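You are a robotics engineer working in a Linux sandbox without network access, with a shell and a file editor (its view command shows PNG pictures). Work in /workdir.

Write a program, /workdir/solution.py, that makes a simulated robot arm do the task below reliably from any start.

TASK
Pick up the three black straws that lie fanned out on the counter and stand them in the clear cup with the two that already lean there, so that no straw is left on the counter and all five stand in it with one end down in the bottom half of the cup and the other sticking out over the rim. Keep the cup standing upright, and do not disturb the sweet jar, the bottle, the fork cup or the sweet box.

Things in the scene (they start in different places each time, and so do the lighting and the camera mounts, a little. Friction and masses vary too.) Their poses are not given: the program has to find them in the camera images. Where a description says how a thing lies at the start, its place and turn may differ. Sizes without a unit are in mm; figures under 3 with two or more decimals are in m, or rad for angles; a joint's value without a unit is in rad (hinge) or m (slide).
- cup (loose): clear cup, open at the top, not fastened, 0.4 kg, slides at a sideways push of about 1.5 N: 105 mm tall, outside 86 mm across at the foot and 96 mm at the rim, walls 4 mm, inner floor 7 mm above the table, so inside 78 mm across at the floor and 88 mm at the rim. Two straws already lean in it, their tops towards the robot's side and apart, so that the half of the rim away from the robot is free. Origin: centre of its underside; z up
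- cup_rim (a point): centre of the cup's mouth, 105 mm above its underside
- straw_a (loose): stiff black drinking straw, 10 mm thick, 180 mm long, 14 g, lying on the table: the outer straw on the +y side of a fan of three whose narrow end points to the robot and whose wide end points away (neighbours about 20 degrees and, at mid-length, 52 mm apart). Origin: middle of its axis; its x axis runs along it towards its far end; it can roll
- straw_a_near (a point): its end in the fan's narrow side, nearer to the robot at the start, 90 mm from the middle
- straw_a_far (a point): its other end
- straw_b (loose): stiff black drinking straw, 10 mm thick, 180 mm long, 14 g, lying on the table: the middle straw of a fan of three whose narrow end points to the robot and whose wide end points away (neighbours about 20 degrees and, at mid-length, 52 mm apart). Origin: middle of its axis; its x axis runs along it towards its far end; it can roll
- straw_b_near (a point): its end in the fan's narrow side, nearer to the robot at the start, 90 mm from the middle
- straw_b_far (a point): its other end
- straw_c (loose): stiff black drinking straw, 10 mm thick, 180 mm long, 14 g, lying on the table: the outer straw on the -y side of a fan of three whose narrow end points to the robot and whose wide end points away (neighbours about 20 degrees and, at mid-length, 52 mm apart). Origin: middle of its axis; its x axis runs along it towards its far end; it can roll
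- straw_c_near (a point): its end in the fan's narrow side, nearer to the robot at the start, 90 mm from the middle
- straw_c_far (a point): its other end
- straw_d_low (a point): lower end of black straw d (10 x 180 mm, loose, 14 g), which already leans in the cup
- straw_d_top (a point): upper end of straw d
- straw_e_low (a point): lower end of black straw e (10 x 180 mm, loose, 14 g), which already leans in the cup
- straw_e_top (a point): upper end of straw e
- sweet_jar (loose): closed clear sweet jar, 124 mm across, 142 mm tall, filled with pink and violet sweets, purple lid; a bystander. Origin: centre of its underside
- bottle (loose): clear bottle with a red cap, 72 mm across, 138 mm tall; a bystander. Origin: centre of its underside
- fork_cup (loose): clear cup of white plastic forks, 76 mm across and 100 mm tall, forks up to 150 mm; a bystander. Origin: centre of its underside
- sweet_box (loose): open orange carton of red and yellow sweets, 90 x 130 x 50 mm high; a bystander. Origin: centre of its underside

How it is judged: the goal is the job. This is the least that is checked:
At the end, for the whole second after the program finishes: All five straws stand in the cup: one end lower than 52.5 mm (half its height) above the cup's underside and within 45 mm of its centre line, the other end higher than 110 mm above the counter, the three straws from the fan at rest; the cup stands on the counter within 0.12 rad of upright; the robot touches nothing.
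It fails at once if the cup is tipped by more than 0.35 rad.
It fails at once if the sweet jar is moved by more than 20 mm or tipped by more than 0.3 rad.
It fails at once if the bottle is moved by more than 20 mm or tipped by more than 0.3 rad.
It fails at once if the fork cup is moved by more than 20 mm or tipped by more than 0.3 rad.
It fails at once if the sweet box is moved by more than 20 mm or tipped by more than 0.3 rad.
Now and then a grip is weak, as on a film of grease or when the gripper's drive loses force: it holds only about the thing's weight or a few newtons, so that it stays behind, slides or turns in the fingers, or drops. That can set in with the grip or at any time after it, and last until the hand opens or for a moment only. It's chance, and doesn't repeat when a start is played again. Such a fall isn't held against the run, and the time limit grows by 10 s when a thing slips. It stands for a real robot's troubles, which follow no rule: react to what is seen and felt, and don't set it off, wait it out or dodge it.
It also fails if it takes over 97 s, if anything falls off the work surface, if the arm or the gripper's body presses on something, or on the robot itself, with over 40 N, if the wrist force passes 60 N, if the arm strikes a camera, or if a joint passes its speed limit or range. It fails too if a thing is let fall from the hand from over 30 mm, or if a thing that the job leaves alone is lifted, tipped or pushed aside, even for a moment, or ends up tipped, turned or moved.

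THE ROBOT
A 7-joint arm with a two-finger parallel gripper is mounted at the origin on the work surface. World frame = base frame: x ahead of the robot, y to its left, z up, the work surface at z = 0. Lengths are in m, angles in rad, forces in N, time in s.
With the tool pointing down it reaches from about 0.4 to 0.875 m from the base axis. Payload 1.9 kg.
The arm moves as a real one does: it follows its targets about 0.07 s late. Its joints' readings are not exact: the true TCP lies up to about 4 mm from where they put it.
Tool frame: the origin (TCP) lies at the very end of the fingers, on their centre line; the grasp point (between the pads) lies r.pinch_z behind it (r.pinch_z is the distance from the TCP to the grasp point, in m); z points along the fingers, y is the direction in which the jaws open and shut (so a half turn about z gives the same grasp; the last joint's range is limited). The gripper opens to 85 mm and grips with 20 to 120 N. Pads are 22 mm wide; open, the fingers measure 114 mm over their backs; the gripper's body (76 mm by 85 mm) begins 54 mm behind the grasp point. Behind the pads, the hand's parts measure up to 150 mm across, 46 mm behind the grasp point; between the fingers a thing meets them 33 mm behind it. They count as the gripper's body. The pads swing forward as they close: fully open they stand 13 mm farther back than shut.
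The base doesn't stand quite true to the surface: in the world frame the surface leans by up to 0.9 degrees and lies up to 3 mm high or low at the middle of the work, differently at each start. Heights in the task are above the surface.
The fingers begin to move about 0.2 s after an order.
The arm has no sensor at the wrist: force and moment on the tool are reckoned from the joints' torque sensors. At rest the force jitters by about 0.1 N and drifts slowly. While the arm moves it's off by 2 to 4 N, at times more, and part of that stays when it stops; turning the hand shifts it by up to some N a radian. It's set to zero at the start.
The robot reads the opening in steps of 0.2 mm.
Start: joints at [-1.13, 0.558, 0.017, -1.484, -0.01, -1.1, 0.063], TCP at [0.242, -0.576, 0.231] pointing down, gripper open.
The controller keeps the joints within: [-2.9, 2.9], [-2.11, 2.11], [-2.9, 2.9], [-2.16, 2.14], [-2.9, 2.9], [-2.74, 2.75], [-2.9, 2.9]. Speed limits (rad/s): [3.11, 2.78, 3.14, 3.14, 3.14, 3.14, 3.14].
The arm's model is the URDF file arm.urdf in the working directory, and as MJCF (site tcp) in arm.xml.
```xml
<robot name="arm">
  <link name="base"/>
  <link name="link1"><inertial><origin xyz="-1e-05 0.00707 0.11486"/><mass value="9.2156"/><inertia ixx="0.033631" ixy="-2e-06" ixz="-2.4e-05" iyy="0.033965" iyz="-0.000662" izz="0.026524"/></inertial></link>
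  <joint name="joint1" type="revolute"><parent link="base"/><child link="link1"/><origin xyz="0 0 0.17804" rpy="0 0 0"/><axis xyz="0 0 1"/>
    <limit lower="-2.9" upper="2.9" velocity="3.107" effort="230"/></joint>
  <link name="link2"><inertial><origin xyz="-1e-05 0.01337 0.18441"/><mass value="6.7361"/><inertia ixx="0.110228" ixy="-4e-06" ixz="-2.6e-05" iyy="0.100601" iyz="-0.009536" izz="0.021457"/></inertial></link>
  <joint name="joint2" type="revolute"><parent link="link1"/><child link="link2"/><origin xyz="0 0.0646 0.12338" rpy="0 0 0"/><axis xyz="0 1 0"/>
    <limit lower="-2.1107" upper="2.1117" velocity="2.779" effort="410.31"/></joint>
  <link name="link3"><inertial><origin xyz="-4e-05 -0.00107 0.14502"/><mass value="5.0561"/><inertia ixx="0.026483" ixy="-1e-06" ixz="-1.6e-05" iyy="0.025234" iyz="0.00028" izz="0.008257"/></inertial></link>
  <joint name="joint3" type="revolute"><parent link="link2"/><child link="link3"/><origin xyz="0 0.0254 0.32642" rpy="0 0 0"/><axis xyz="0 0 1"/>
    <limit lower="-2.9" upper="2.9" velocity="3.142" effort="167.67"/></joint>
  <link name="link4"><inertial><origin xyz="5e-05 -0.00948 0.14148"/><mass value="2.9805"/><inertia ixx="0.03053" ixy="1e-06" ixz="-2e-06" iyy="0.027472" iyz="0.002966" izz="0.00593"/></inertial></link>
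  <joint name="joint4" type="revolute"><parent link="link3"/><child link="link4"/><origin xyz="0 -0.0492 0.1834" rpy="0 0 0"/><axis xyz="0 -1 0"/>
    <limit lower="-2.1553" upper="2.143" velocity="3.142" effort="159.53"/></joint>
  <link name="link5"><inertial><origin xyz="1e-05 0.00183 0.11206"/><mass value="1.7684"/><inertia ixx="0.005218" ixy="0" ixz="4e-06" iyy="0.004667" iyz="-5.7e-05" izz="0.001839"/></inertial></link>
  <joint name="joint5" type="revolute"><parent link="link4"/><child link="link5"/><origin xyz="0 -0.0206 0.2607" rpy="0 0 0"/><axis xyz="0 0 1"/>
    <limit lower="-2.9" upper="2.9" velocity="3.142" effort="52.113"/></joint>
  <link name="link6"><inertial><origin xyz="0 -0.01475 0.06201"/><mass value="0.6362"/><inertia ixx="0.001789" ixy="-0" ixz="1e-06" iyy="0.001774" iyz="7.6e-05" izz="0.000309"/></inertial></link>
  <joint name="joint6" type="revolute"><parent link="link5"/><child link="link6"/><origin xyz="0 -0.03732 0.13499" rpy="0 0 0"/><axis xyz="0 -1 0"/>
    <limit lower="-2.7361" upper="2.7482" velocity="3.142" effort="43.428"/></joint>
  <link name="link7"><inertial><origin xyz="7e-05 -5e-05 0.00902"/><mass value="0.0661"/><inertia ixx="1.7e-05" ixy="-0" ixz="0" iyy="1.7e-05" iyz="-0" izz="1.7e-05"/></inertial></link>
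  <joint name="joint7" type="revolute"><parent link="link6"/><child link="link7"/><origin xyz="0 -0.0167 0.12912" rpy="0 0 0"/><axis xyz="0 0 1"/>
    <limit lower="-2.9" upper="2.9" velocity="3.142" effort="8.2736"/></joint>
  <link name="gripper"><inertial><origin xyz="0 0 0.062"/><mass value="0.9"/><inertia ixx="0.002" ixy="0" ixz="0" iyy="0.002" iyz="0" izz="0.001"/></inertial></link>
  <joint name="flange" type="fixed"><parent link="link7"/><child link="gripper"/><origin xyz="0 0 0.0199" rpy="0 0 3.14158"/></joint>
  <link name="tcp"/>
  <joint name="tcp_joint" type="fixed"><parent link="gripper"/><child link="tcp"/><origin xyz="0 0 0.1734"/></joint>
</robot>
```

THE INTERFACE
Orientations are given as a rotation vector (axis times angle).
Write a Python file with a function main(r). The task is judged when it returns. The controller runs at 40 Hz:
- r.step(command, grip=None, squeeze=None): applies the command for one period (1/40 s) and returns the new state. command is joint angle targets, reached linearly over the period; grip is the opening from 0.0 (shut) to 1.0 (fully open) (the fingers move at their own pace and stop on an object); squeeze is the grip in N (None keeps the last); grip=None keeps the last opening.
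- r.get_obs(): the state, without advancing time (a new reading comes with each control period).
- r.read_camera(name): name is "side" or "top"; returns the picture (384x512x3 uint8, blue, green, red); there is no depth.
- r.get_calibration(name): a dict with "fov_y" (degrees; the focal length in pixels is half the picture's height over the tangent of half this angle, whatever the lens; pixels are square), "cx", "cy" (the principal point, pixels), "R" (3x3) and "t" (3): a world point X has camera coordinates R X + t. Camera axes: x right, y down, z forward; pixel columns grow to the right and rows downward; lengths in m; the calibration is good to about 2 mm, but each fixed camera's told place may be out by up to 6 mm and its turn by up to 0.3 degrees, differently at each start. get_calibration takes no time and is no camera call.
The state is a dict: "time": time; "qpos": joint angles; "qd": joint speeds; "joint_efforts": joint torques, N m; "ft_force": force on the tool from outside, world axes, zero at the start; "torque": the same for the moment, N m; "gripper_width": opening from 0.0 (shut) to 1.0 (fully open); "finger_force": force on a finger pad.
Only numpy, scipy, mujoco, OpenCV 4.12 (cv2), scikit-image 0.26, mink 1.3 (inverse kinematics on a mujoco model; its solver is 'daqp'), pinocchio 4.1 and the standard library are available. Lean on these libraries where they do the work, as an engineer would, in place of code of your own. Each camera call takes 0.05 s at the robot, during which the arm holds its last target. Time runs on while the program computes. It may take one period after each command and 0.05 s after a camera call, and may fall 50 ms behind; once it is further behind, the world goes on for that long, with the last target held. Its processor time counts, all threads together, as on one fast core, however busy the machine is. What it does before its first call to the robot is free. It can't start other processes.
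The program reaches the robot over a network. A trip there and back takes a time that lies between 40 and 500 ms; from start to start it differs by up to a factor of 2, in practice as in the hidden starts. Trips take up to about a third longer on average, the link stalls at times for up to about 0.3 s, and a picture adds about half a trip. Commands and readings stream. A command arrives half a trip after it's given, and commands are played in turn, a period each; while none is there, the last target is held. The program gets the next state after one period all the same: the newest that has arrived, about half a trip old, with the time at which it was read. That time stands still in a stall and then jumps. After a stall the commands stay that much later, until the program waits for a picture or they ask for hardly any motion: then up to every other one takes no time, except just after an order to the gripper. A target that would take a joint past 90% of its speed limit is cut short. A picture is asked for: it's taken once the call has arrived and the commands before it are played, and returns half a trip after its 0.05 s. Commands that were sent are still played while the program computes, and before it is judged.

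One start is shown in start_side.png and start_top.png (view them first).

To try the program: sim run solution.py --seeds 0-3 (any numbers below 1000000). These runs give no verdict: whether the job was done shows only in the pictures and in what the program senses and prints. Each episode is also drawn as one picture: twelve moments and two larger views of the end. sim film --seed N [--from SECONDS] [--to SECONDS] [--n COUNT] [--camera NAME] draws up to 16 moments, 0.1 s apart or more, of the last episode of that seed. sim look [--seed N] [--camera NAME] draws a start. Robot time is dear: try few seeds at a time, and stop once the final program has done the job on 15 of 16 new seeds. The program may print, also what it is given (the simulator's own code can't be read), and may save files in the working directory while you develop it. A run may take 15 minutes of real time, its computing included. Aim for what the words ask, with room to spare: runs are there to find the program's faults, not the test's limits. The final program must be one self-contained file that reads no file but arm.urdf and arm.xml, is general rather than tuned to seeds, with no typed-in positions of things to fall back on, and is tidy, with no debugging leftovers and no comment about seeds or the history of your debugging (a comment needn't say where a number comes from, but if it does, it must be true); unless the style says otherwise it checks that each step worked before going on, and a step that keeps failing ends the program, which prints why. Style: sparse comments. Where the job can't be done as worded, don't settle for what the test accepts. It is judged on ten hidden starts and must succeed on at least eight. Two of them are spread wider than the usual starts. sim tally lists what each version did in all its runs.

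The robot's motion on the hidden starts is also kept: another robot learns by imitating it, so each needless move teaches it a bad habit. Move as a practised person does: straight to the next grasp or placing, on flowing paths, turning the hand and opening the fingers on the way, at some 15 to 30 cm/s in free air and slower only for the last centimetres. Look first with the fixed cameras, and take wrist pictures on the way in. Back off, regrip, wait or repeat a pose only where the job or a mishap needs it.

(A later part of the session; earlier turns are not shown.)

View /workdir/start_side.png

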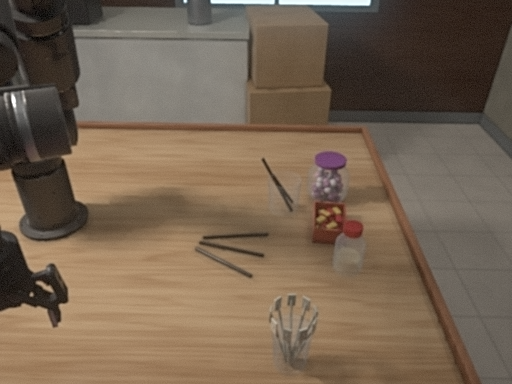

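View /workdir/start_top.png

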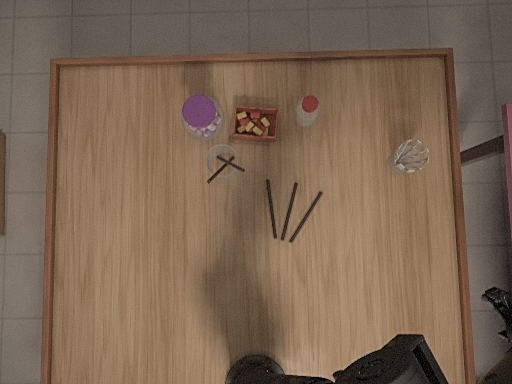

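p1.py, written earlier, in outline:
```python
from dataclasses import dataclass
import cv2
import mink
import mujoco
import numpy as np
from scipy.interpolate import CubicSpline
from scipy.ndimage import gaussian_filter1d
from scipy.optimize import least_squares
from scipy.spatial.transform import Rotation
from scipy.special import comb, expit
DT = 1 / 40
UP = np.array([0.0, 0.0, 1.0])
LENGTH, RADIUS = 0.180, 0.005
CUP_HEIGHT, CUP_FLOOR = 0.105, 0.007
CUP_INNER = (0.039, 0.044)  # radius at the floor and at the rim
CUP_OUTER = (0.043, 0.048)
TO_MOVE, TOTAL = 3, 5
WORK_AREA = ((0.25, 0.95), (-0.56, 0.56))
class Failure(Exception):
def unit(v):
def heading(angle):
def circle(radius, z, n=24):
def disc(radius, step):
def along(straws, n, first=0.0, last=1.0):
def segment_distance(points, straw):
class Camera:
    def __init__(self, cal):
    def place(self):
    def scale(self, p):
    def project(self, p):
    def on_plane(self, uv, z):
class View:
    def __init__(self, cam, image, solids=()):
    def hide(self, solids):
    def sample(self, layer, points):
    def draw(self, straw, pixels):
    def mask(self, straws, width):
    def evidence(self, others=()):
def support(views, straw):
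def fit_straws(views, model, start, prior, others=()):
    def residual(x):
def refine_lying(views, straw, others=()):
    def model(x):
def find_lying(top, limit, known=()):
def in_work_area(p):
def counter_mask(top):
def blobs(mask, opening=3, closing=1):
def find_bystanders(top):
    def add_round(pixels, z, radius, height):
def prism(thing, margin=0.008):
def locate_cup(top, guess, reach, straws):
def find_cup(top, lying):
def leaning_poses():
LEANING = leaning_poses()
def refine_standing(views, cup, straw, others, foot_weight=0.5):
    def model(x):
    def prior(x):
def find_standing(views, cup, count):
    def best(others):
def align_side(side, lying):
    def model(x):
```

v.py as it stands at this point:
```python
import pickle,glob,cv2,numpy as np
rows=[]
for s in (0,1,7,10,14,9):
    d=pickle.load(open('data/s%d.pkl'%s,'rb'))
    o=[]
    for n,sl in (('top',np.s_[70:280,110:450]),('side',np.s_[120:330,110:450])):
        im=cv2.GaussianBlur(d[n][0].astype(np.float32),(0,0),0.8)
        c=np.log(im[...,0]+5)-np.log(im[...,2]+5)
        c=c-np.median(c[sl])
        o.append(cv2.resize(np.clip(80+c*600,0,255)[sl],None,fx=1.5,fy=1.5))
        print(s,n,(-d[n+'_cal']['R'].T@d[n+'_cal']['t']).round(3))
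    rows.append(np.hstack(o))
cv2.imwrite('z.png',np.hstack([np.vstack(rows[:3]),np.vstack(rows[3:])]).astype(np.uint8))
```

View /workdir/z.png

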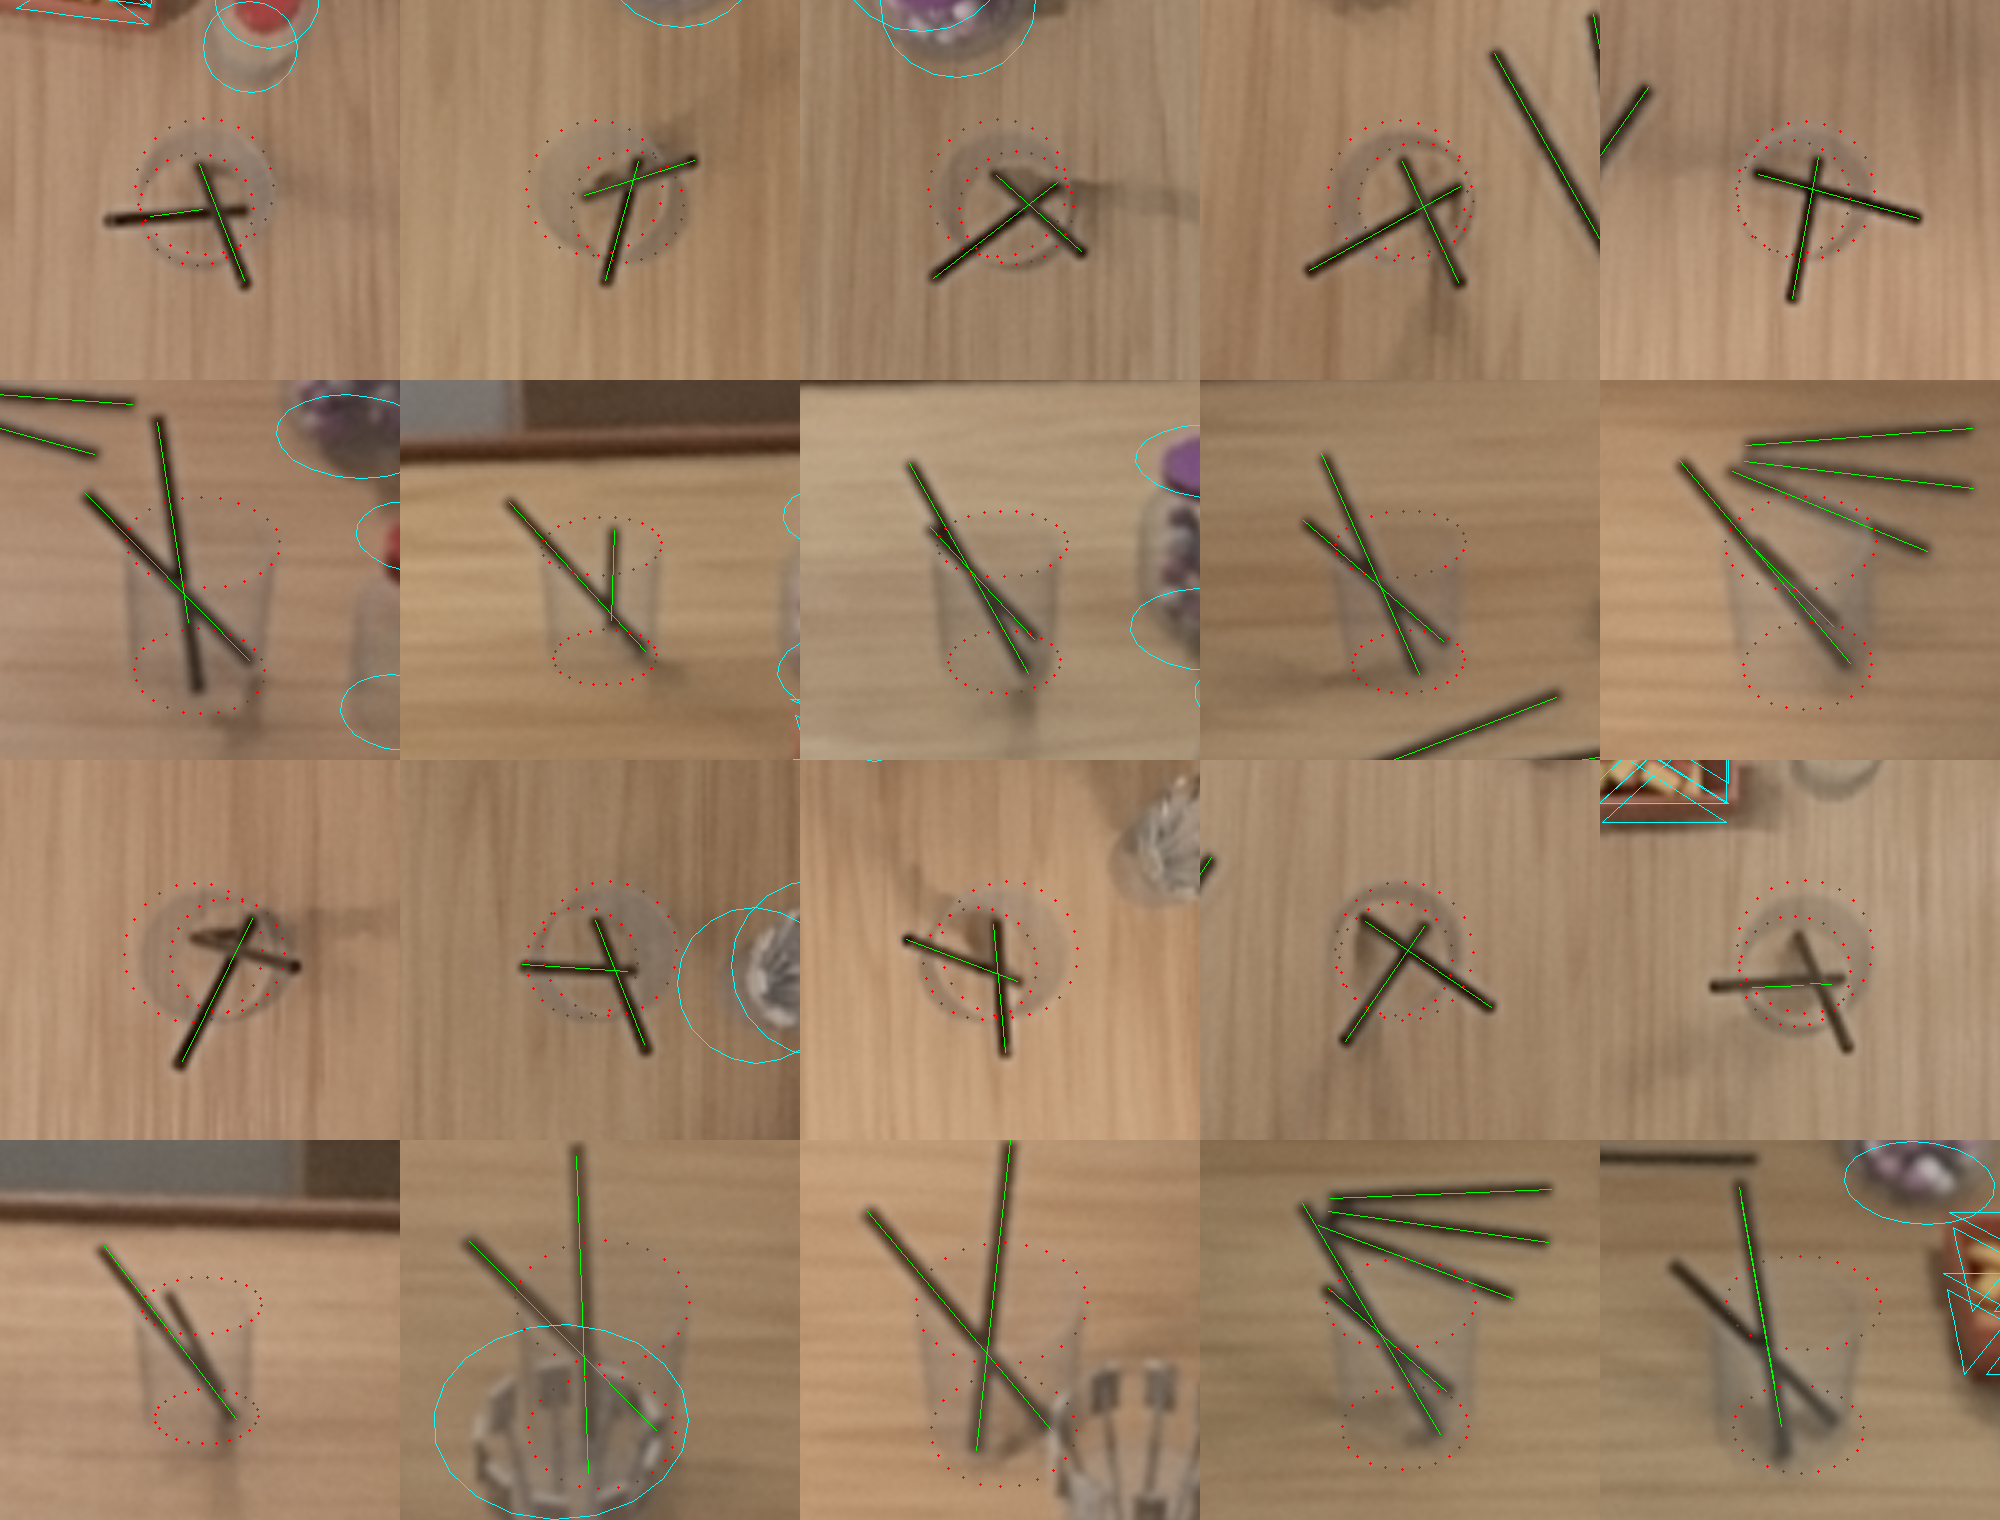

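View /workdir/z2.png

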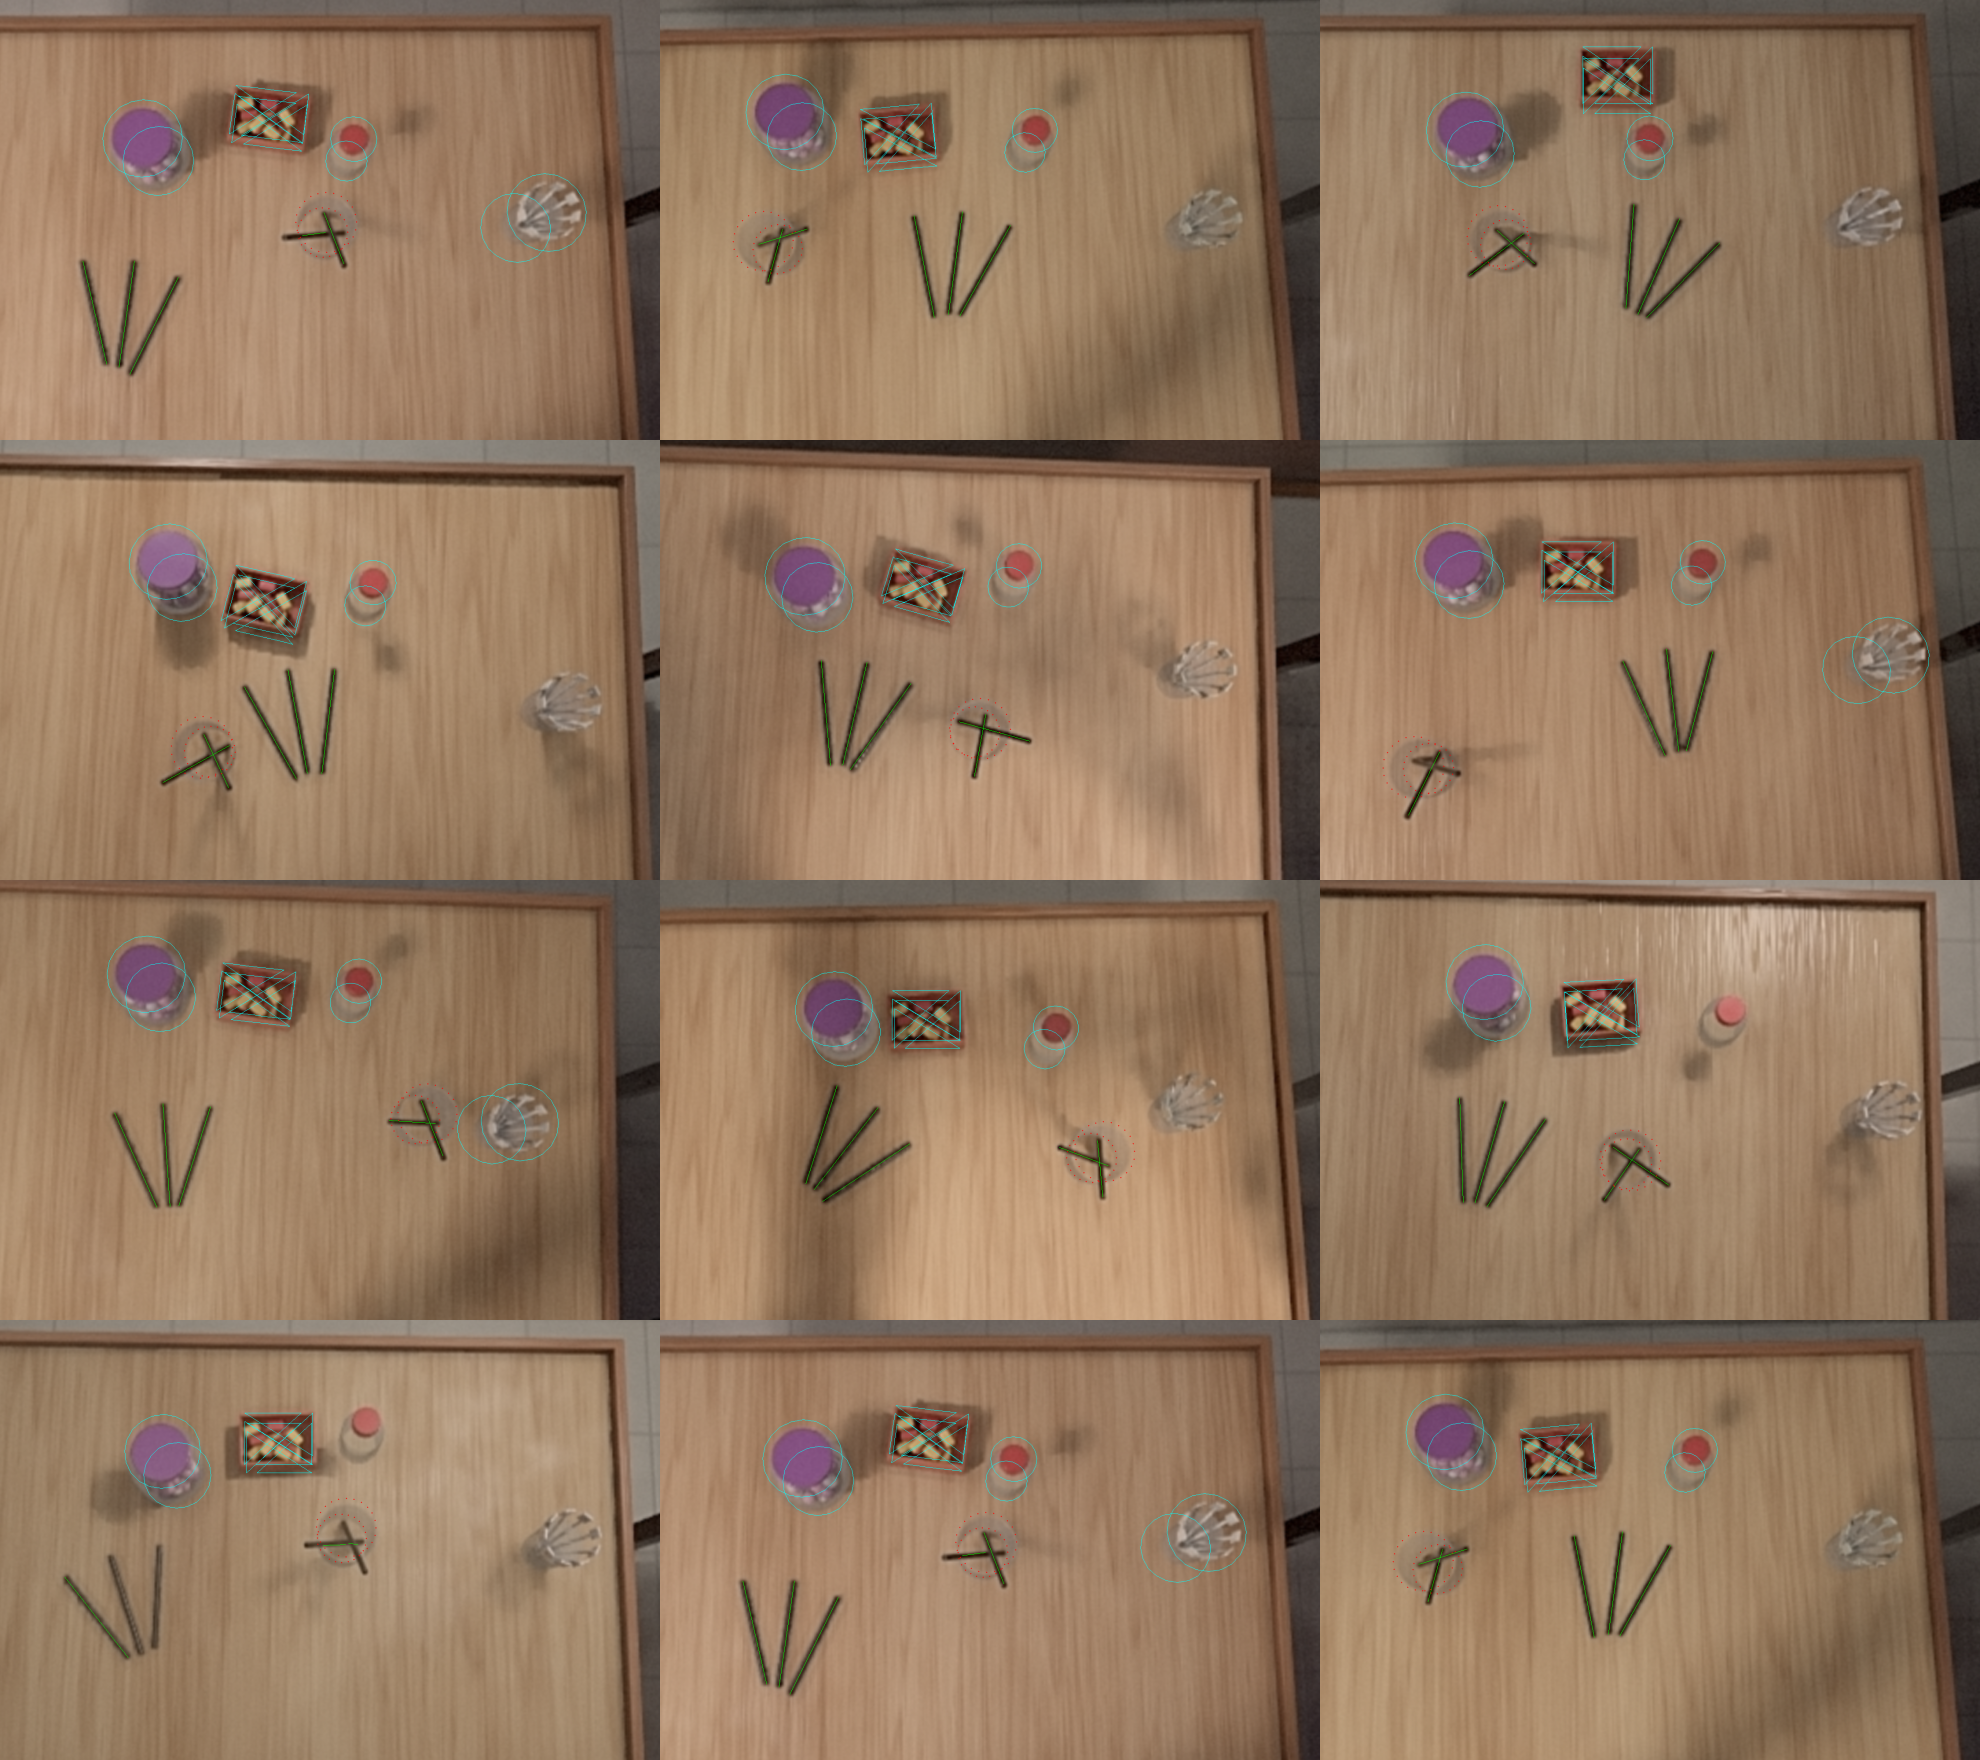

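```bash
cd /workdir; cat > v.py <<'E'
import pickle
from p1 import *
cols=[]
for s,cup in ((0,(633,-119)),(7,(492,98)),(9,(482,261)),(11,(546,-285)),(15,(644,-126)),(15,(530,230))):
    d=pickle.load(open('data/s%d.pkl'%s,'rb'))
    o=[]
    for n in ('top','side'):
        v=View(Camera(d[n+'_cal']),d[n][0]); u,w=v.cam.project(np.r_[cup,80]*1e-3).astype(int)
        sl=np.s_[w-40:w+40,u-40:u+40]
        R=lambda a:cv2.resize(a[sl].clip(0,255).astype(np.uint8),None,fx=4,fy=4,interpolation=cv2.INTER_NEAREST)
        G=lambda a:cv2.cvtColor(R(a),cv2.COLOR_GRAY2BGR)
        if n=='top': o.append(R((d[n][0].astype(float)-np.median(d[n][0][sl],(0,1)))*4+128))
        for k in (0,.7):
            red=v.image[...,2]-k*v.image[...,0]+3
            g=cv2.morphologyEx(red, cv2.MORPH_CLOSE, cv2.getStructuringElement(cv2.MORPH_ELLIPSE, (15, 15)))
            o.append(G((1-red/g)*255))
    cols.append(np.vstack(o))
cv2.imwrite('z.png',np.hstack(cols))
E
python3 v.py
mkdir -p looks; for s in $(seq 100 139); do f=$(sim look --seed $s --camera top | cut -d' ' -f2); mv $f looks/t$s.png; done; for i in $(seq 0 11); do cp pics/look_$((3+2*i)).png looks/t$((4+i)).png; done
```

View /workdir/z.png

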